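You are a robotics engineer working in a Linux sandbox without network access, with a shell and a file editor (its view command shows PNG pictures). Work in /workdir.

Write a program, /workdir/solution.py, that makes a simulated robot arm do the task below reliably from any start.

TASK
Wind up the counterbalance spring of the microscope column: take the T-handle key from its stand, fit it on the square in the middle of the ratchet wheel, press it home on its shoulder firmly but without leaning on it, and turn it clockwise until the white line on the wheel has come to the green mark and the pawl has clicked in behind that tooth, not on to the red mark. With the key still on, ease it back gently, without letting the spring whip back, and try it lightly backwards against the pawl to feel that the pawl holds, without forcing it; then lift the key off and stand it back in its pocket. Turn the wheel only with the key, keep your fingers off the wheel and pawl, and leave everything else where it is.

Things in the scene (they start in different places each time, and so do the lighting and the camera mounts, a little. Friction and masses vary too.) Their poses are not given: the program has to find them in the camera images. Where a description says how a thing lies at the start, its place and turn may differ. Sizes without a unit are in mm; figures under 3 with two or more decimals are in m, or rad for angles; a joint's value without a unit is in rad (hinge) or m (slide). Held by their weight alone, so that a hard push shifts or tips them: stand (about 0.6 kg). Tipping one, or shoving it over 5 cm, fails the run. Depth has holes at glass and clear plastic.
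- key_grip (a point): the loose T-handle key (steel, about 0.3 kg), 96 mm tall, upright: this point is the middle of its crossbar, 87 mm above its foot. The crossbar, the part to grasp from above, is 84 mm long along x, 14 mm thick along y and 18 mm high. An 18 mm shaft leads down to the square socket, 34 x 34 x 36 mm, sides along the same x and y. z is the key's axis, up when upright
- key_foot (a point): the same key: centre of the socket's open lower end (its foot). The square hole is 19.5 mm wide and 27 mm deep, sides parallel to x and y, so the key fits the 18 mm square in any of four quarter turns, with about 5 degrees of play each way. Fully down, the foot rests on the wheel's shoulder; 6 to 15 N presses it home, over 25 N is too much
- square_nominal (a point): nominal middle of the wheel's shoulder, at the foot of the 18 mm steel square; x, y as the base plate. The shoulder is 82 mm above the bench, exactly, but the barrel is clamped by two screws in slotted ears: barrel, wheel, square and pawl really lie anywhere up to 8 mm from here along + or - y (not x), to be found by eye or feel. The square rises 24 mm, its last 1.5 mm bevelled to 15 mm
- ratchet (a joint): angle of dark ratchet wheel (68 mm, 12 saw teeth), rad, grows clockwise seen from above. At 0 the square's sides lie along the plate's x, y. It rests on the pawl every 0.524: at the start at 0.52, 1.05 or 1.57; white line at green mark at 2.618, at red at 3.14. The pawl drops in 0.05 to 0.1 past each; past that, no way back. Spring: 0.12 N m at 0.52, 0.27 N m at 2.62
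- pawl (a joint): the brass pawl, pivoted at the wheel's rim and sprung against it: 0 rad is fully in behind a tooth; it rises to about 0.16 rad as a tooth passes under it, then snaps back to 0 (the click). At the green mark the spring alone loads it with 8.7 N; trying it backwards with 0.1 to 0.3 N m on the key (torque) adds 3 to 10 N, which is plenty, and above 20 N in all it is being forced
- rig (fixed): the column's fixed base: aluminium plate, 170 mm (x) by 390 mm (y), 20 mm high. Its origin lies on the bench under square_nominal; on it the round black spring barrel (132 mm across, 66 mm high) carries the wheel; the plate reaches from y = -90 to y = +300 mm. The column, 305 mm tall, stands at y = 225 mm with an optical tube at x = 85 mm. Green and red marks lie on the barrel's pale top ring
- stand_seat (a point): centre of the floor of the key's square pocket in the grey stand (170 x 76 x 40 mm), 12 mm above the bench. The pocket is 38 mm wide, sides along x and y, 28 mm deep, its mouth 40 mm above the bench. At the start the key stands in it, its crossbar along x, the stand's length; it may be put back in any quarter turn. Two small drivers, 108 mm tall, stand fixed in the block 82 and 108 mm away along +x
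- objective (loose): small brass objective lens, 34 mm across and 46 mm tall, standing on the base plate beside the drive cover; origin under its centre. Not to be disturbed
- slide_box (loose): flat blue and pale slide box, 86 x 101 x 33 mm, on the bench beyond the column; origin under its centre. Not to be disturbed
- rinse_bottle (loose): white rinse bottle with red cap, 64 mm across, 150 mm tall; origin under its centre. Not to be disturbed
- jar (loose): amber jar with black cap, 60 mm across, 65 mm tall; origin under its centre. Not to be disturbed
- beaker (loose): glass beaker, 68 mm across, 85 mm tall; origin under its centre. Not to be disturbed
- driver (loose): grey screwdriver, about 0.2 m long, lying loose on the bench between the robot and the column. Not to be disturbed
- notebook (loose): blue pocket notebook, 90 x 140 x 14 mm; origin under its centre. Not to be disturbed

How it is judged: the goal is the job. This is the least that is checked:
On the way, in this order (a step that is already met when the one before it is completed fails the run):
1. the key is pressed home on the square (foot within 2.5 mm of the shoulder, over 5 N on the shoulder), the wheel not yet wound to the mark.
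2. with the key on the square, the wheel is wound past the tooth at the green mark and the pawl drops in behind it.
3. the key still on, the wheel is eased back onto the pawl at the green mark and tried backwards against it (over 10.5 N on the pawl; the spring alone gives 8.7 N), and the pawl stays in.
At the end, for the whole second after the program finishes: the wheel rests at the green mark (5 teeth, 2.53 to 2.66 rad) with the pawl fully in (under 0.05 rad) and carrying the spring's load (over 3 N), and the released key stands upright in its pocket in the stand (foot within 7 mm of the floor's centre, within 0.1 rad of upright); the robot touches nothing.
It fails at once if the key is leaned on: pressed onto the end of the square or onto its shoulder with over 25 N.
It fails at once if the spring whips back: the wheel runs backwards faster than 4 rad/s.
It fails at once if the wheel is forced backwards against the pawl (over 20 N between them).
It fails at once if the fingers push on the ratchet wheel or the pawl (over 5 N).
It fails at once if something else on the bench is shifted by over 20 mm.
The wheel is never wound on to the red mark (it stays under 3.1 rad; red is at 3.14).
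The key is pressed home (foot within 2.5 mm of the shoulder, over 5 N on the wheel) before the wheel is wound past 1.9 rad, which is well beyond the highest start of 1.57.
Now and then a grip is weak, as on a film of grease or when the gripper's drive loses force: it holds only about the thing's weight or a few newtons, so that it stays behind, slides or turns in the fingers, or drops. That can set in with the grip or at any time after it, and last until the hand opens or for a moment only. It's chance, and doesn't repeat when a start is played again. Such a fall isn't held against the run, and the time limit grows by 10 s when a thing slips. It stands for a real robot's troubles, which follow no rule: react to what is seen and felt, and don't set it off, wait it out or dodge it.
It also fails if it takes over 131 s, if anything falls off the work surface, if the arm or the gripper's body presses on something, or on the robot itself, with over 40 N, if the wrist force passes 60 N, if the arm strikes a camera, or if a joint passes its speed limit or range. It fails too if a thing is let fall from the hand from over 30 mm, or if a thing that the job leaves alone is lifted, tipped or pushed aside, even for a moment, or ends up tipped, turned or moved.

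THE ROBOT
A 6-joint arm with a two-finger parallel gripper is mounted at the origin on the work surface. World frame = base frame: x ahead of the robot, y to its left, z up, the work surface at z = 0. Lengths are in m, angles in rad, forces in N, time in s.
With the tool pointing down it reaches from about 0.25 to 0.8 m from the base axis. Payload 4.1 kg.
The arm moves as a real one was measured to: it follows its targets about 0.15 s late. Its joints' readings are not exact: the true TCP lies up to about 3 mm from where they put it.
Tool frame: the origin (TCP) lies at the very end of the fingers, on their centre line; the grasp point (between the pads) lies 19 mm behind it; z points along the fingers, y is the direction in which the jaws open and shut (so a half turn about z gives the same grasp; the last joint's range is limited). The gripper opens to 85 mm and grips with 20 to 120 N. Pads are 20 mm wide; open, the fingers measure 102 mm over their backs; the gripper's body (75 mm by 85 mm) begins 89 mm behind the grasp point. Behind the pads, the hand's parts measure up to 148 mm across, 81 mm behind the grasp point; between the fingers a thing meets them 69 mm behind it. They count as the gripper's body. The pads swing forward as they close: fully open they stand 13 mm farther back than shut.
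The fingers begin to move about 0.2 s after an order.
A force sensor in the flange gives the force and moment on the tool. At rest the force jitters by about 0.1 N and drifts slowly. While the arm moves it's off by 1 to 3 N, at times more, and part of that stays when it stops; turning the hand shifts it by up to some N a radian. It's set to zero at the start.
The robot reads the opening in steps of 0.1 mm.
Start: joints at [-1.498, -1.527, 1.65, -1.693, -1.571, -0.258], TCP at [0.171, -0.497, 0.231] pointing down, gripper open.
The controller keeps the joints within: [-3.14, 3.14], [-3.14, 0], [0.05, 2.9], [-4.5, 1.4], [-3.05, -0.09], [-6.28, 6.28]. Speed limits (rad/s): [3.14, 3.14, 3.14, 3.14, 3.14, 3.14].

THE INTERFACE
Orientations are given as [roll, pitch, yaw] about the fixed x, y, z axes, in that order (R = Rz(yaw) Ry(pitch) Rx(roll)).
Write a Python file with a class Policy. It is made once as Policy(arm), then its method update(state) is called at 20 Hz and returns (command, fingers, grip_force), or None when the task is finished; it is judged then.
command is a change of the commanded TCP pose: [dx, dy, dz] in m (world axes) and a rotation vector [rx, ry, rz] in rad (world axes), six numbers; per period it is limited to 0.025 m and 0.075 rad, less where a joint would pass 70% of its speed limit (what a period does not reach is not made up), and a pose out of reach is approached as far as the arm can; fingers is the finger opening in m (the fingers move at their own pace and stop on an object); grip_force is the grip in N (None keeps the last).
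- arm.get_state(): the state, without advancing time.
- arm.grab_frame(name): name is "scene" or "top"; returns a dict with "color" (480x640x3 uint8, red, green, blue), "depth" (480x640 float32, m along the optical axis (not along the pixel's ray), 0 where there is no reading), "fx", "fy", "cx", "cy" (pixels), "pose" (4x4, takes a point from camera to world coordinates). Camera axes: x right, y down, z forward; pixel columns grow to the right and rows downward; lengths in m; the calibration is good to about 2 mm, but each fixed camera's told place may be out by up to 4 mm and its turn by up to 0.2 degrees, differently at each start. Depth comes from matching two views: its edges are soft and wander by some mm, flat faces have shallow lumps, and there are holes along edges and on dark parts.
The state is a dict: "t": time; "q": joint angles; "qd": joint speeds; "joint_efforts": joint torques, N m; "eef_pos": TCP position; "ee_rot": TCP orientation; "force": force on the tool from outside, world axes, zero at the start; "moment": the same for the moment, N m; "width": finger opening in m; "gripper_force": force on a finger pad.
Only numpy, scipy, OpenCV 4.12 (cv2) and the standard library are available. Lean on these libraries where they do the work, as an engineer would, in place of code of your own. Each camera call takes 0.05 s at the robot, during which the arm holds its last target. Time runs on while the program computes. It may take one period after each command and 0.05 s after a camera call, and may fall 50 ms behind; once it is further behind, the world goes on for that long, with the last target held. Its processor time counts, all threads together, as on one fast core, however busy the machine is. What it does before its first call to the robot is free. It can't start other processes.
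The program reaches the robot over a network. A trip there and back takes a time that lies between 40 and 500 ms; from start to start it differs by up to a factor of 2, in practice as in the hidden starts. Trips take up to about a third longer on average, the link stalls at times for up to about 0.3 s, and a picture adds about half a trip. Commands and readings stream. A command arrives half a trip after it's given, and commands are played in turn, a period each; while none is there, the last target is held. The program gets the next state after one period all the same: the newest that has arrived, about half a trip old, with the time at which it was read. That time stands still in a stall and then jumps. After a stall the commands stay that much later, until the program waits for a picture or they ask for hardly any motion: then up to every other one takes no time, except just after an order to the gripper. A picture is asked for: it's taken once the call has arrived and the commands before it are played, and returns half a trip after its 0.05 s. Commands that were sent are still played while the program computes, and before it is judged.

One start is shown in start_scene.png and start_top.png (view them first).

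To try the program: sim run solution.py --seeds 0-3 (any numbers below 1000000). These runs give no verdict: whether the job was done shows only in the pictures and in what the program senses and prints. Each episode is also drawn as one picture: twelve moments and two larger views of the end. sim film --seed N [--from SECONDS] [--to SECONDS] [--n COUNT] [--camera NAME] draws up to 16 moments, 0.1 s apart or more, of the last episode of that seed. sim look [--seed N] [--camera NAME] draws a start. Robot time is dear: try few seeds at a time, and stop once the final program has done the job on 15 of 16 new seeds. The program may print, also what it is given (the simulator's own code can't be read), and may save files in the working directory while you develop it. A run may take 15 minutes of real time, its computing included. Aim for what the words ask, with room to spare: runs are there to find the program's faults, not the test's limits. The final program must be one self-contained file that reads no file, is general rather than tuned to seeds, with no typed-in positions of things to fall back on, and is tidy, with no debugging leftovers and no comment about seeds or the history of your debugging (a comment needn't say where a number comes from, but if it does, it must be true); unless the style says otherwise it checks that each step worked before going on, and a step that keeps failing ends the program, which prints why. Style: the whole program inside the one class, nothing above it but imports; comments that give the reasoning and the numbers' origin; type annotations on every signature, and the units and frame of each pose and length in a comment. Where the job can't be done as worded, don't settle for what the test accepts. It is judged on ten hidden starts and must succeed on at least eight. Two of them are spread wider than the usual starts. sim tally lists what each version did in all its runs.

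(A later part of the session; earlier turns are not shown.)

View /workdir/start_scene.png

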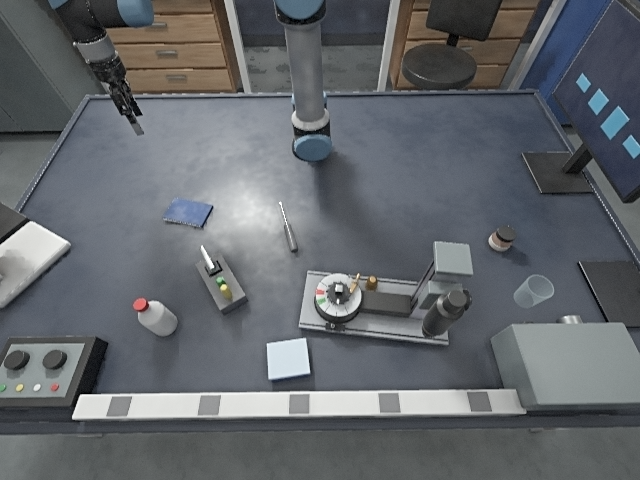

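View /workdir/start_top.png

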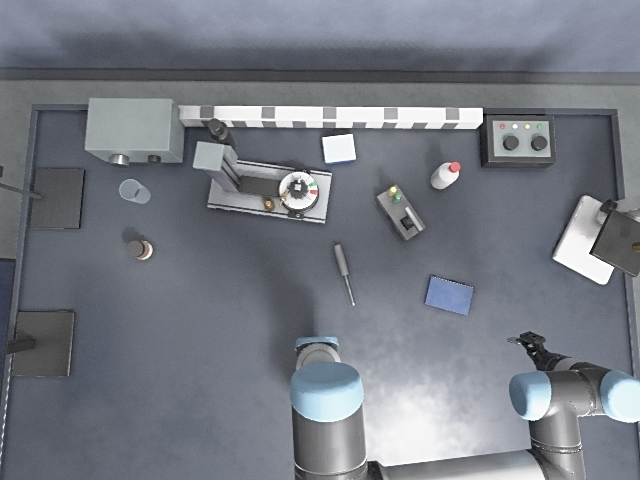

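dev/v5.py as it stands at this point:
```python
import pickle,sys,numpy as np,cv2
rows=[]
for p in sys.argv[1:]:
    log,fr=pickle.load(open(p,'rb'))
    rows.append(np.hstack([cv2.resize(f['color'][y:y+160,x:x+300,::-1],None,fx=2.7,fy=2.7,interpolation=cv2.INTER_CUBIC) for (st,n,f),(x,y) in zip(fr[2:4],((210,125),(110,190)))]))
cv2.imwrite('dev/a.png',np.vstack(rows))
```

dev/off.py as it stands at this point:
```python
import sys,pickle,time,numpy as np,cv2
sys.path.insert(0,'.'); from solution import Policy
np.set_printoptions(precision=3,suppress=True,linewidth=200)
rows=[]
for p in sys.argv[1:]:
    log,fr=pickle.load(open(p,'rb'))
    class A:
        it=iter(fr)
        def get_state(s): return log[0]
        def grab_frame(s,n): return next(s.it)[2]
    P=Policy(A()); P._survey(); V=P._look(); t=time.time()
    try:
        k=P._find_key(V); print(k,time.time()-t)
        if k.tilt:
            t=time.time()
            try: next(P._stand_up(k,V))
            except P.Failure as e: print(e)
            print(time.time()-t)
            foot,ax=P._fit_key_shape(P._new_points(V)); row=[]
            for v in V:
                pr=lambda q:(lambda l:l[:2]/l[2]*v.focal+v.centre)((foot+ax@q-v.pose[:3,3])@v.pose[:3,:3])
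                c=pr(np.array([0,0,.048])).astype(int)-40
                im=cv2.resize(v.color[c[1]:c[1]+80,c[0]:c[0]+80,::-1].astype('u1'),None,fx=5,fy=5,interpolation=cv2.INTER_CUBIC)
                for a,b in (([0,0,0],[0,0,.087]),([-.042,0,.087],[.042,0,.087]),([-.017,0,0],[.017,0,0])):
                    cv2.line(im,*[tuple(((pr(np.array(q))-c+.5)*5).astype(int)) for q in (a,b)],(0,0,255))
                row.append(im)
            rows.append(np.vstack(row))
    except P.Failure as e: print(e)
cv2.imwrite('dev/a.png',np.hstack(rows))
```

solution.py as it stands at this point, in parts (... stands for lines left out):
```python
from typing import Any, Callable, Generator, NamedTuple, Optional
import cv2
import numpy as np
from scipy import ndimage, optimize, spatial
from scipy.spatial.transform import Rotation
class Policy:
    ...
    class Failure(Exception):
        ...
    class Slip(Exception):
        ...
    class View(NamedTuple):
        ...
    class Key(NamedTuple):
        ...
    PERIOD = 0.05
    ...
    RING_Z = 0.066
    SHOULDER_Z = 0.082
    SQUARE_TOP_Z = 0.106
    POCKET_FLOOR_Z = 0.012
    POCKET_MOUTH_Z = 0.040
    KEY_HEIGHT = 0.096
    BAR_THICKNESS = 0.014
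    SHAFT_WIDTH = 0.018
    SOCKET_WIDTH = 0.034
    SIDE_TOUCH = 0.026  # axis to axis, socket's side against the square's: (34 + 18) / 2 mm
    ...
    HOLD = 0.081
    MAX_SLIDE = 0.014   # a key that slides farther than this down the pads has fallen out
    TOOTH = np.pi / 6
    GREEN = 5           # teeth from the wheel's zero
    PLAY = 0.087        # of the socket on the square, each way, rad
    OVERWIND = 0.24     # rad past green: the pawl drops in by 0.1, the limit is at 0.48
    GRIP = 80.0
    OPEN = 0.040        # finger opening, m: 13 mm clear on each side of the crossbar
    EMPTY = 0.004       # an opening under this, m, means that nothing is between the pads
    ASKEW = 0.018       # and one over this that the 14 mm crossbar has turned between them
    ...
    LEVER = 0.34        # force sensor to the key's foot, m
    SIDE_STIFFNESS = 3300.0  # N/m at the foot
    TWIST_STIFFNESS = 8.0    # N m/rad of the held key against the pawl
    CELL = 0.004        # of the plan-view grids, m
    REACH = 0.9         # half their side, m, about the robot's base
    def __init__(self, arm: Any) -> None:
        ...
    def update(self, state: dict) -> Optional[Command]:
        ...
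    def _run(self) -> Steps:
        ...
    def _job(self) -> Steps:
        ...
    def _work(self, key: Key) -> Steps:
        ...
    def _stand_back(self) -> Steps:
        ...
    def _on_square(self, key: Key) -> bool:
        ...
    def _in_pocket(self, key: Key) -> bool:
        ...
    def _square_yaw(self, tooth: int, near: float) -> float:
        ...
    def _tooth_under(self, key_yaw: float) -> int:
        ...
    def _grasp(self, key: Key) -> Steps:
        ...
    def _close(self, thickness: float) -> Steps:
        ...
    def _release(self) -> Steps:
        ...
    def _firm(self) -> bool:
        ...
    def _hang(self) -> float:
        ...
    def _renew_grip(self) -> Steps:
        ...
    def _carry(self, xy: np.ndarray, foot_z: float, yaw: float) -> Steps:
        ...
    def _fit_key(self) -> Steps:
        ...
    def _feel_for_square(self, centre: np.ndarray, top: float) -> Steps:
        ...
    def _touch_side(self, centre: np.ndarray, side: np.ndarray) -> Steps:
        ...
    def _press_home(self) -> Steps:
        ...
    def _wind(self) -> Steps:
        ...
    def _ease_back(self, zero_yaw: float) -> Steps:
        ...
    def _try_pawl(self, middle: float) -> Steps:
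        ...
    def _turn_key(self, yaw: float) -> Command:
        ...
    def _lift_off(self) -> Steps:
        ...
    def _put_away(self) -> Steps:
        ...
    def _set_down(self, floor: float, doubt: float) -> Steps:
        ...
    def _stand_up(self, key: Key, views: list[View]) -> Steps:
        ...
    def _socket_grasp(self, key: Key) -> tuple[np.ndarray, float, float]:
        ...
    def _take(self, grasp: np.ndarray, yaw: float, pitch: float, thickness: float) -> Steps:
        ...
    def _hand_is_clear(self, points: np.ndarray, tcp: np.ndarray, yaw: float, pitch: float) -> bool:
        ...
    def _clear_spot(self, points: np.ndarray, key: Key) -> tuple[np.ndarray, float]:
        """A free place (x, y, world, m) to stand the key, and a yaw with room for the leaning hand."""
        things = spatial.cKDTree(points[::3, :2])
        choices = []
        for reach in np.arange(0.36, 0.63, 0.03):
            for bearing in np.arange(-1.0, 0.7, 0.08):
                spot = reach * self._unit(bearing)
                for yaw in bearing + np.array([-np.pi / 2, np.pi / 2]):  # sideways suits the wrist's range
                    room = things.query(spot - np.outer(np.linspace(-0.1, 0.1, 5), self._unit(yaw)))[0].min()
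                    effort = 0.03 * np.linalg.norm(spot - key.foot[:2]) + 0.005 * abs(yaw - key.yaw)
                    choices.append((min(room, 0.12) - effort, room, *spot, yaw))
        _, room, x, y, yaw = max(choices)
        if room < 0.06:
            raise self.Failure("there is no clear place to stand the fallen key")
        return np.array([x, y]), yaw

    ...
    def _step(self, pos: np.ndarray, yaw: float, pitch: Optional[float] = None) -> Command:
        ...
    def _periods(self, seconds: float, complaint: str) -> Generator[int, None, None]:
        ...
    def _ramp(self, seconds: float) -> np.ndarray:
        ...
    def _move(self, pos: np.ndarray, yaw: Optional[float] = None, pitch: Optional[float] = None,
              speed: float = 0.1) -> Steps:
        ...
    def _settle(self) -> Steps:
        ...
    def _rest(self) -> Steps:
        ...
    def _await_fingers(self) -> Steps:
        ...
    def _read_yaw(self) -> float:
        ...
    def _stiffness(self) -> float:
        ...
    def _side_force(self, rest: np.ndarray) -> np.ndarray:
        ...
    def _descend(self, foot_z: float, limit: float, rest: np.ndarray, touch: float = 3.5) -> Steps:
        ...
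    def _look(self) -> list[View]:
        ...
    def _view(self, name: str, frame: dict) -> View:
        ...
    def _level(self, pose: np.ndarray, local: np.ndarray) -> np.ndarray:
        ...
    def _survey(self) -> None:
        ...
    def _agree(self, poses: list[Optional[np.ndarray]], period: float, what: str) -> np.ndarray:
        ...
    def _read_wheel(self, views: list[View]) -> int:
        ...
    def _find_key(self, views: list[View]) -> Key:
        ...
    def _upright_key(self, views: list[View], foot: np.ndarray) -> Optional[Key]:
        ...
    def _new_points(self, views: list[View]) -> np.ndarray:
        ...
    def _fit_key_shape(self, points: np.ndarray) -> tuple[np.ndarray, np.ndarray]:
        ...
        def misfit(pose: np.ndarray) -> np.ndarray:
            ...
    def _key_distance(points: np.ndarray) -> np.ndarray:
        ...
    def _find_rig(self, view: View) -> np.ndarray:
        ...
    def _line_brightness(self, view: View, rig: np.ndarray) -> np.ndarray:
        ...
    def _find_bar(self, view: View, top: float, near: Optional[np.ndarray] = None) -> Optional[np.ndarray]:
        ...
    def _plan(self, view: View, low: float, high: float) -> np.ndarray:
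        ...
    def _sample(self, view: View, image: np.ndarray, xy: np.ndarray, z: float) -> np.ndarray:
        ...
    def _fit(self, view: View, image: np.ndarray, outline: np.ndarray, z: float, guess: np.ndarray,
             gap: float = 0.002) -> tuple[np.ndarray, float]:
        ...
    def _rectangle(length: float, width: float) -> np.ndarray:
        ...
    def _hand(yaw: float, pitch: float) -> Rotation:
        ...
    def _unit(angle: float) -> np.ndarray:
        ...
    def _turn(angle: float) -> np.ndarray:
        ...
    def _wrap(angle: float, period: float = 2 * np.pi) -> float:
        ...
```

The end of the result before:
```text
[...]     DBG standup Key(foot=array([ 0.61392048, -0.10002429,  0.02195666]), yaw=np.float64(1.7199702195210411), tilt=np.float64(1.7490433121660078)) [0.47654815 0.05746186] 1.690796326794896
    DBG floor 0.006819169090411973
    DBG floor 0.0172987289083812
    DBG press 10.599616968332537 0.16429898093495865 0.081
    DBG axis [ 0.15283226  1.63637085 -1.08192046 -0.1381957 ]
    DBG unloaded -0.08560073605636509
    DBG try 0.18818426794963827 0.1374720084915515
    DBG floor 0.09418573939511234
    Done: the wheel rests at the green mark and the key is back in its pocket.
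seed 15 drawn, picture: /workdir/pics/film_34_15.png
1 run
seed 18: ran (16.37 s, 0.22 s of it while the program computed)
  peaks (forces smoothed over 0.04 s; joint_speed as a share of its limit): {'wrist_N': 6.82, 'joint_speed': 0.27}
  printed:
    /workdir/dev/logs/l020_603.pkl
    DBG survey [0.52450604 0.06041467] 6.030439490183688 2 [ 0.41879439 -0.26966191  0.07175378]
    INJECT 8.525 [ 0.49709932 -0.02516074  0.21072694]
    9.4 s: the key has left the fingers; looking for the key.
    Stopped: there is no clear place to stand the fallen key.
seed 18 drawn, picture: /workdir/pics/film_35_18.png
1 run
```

```bash
cd /workdir; sim film --seed 15 --from 16 --to 56 --n 16; python3 dev/v5.py dev/logs/l020_*; python3 - <<'E'
import pickle,glob,itertools
log,_=pickle.load(open(glob.glob('dev/logs/l019_*')[0],'rb'))
print(' '.join(f"{k}@{next(g)['t']:.1f}" for k,g in itertools.groupby(log,lambda l:'/'.join(l['tag'].split('/')[:3]))))
E
```

View /workdir/dev/a.png

```text
picture: /workdir/pics/part_1_15.png
@0.0 work/grasp/move@1.2 work/grasp/rest@4.4 work/grasp/close@5.5 work/fit_key/carry@6.5 stand_back/release/await_fingers@9.5 stand_back/move@10.8 stand_up/take/move@15.9 stand_up/take/rest@19.7 stand_up/take@20.9 stand_up/take/settle@22.9 stand_up/take/close@23.6 stand_up/take/move@24.6 stand_up/move@26.0 stand_up/set_down/move@28.0 stand_up/set_down/rest@28.5 stand_up/set_down/descend@29.6 stand_up/set_down/move@35.4 stand_up/release/await_fingers@35.6 stand_up/move@36.6 stand_up/take/move@37.0 stand_up/take/rest@38.4 stand_up/take@39.5 stand_up/take/settle@41.5 stand_up/take/close@42.2 stand_up/take/move@43.2 stand_up/move@44.4 stand_up/set_down/move@47.2 stand_up/set_down/rest@47.8 stand_up/set_down/descend@48.9 stand_up/set_down/move@54.2 stand_back/release/await_fingers@54.4 stand_back/move@55.4 work/grasp/move@61.1 work/grasp/rest@65.0 work/grasp/close@66.0 work/fit_key/carry@67.1 work/fit_key/rest@70.2 work/fit_key/descend@71.3 work/fit_key/move@74.6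 work/press_home/move@75.8 work/press_home/rest@76.0 work/press_home/descend@76.8 work/press_home/rest@78.2 work/press_home/move@79.1 work/wind/rest@79.2 work/wind@80.2 work/wind/ease_back@87.0 work/try_pawl@89.2 work/try_pawl/rest@89.6 work/try_pawl@90.5 work/try_pawl/rest@93.9 work/try_pawl/move@94.8 work/lift_off/rest@95.0 work/lift_off@95.8 work/put_away/carry@97.0 work/put_away/rest@100.7 work/put_away/descend@101.8 work/put_away/set_down@105.3 stand_back/release/await_fingers@108.4 stand_back/move@109.4
```

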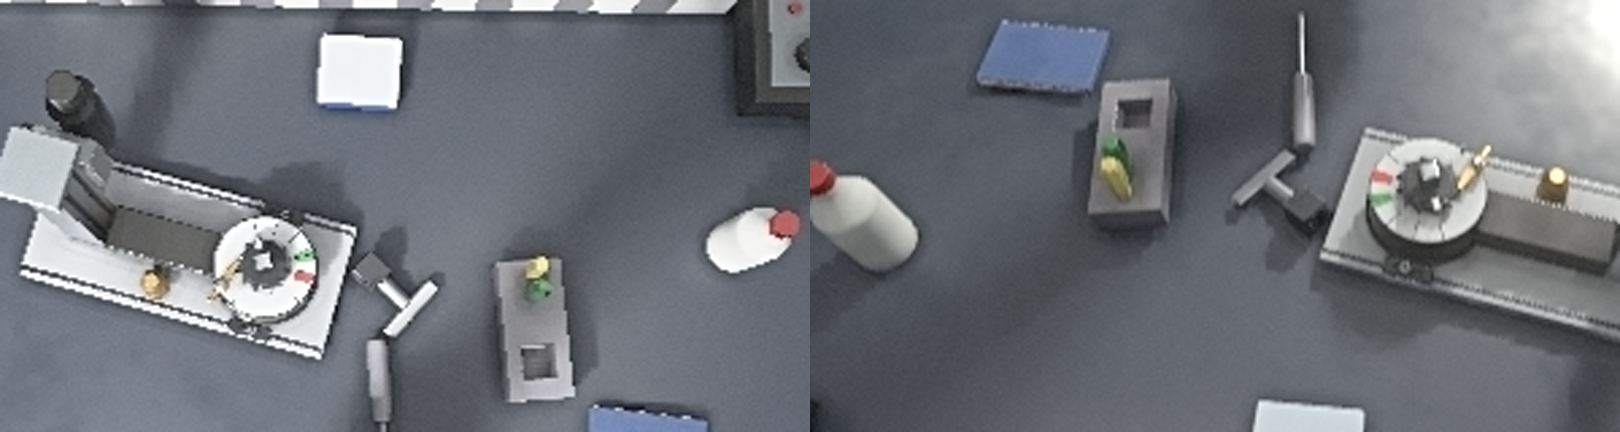

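View /workdir/pics/part_1_15.png

```bash
cd /workdir; python3 - <<'E'
s=open('solution.py').read()
def rep(a,b):
    global s
    assert s.count(a)==1,(a,s.count(a)); s=s.replace(a,b)
rep("spatial.cKDTree(points[::3, :2])","spatial.cKDTree(points[:, :2])")
rep("np.arange(0.36, 0.63, 0.03)","np.arange(0.32, 0.51, 0.03)")
rep("np.arange(-1.0, 0.7, 0.08)","np.arange(-1.2, 0.7, 0.08)")
rep('''                    room = things.query(spot - np.outer(np.linspace(-0.1, 0.1, 5), self._unit(yaw)))[0].min()
''','''                    strip = spot + np.outer(np.linspace(-0.1, 0.1, 5), self._unit(yaw))
                    room = things.query(strip, k=[12])[0].min()  # fewer points than that are depth noise
''')
open('solution.py','w').write(s)
E
python3 dev/off.py dev/logs/l01[568]_* dev/logs/l020* | grep -A1 standup
```

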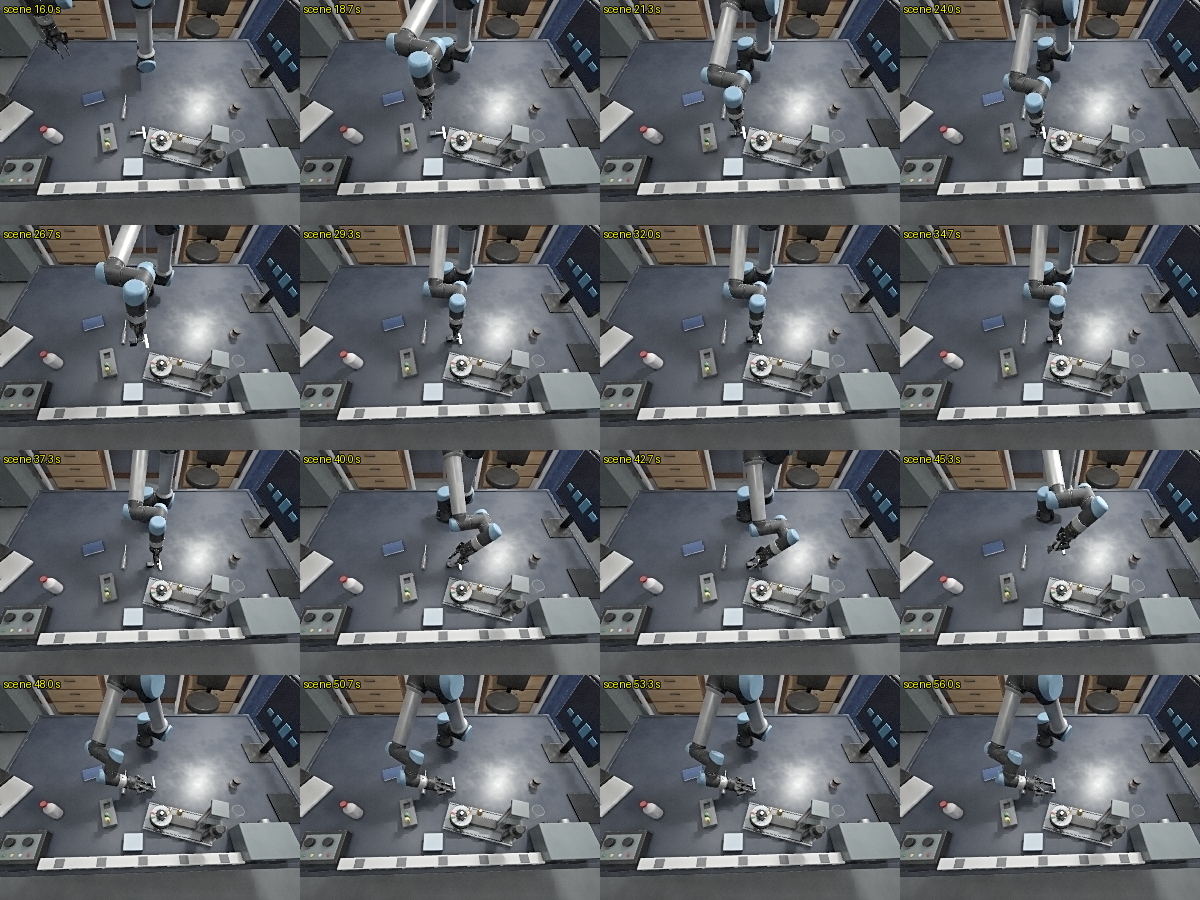

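```text
DBG standup Key(foot=array([ 0.613, -0.099,  0.022]), yaw=np.float64(1.7571739690407366), tilt=np.float64(1.75302797831734)) [0.427 0.105] 1.8107963267948979
0.024457454681396484
--
DBG standup Key(foot=array([ 0.428, -0.408,  0.021]), yaw=np.float64(-1.2082582513438875), tilt=np.float64(1.7242697471550101)) [0.389 0.129] -1.2507963267948952
0.023847341537475586
--
DBG standup Key(foot=array([ 0.534, -0.066,  0.021]), yaw=np.float64(-2.3075476950681146), tilt=np.float64(1.7304650742923124)) [0.257 0.191] -0.9307963267948949
0.022030115127563477
--
DBG standup Key(foot=array([ 0.541, -0.056,  0.022]), yaw=np.float64(-2.255458374711439), tilt=np.float64(1.7439376258748183)) [0.257 0.191] -0.9307963267948949
0.02224111557006836
```

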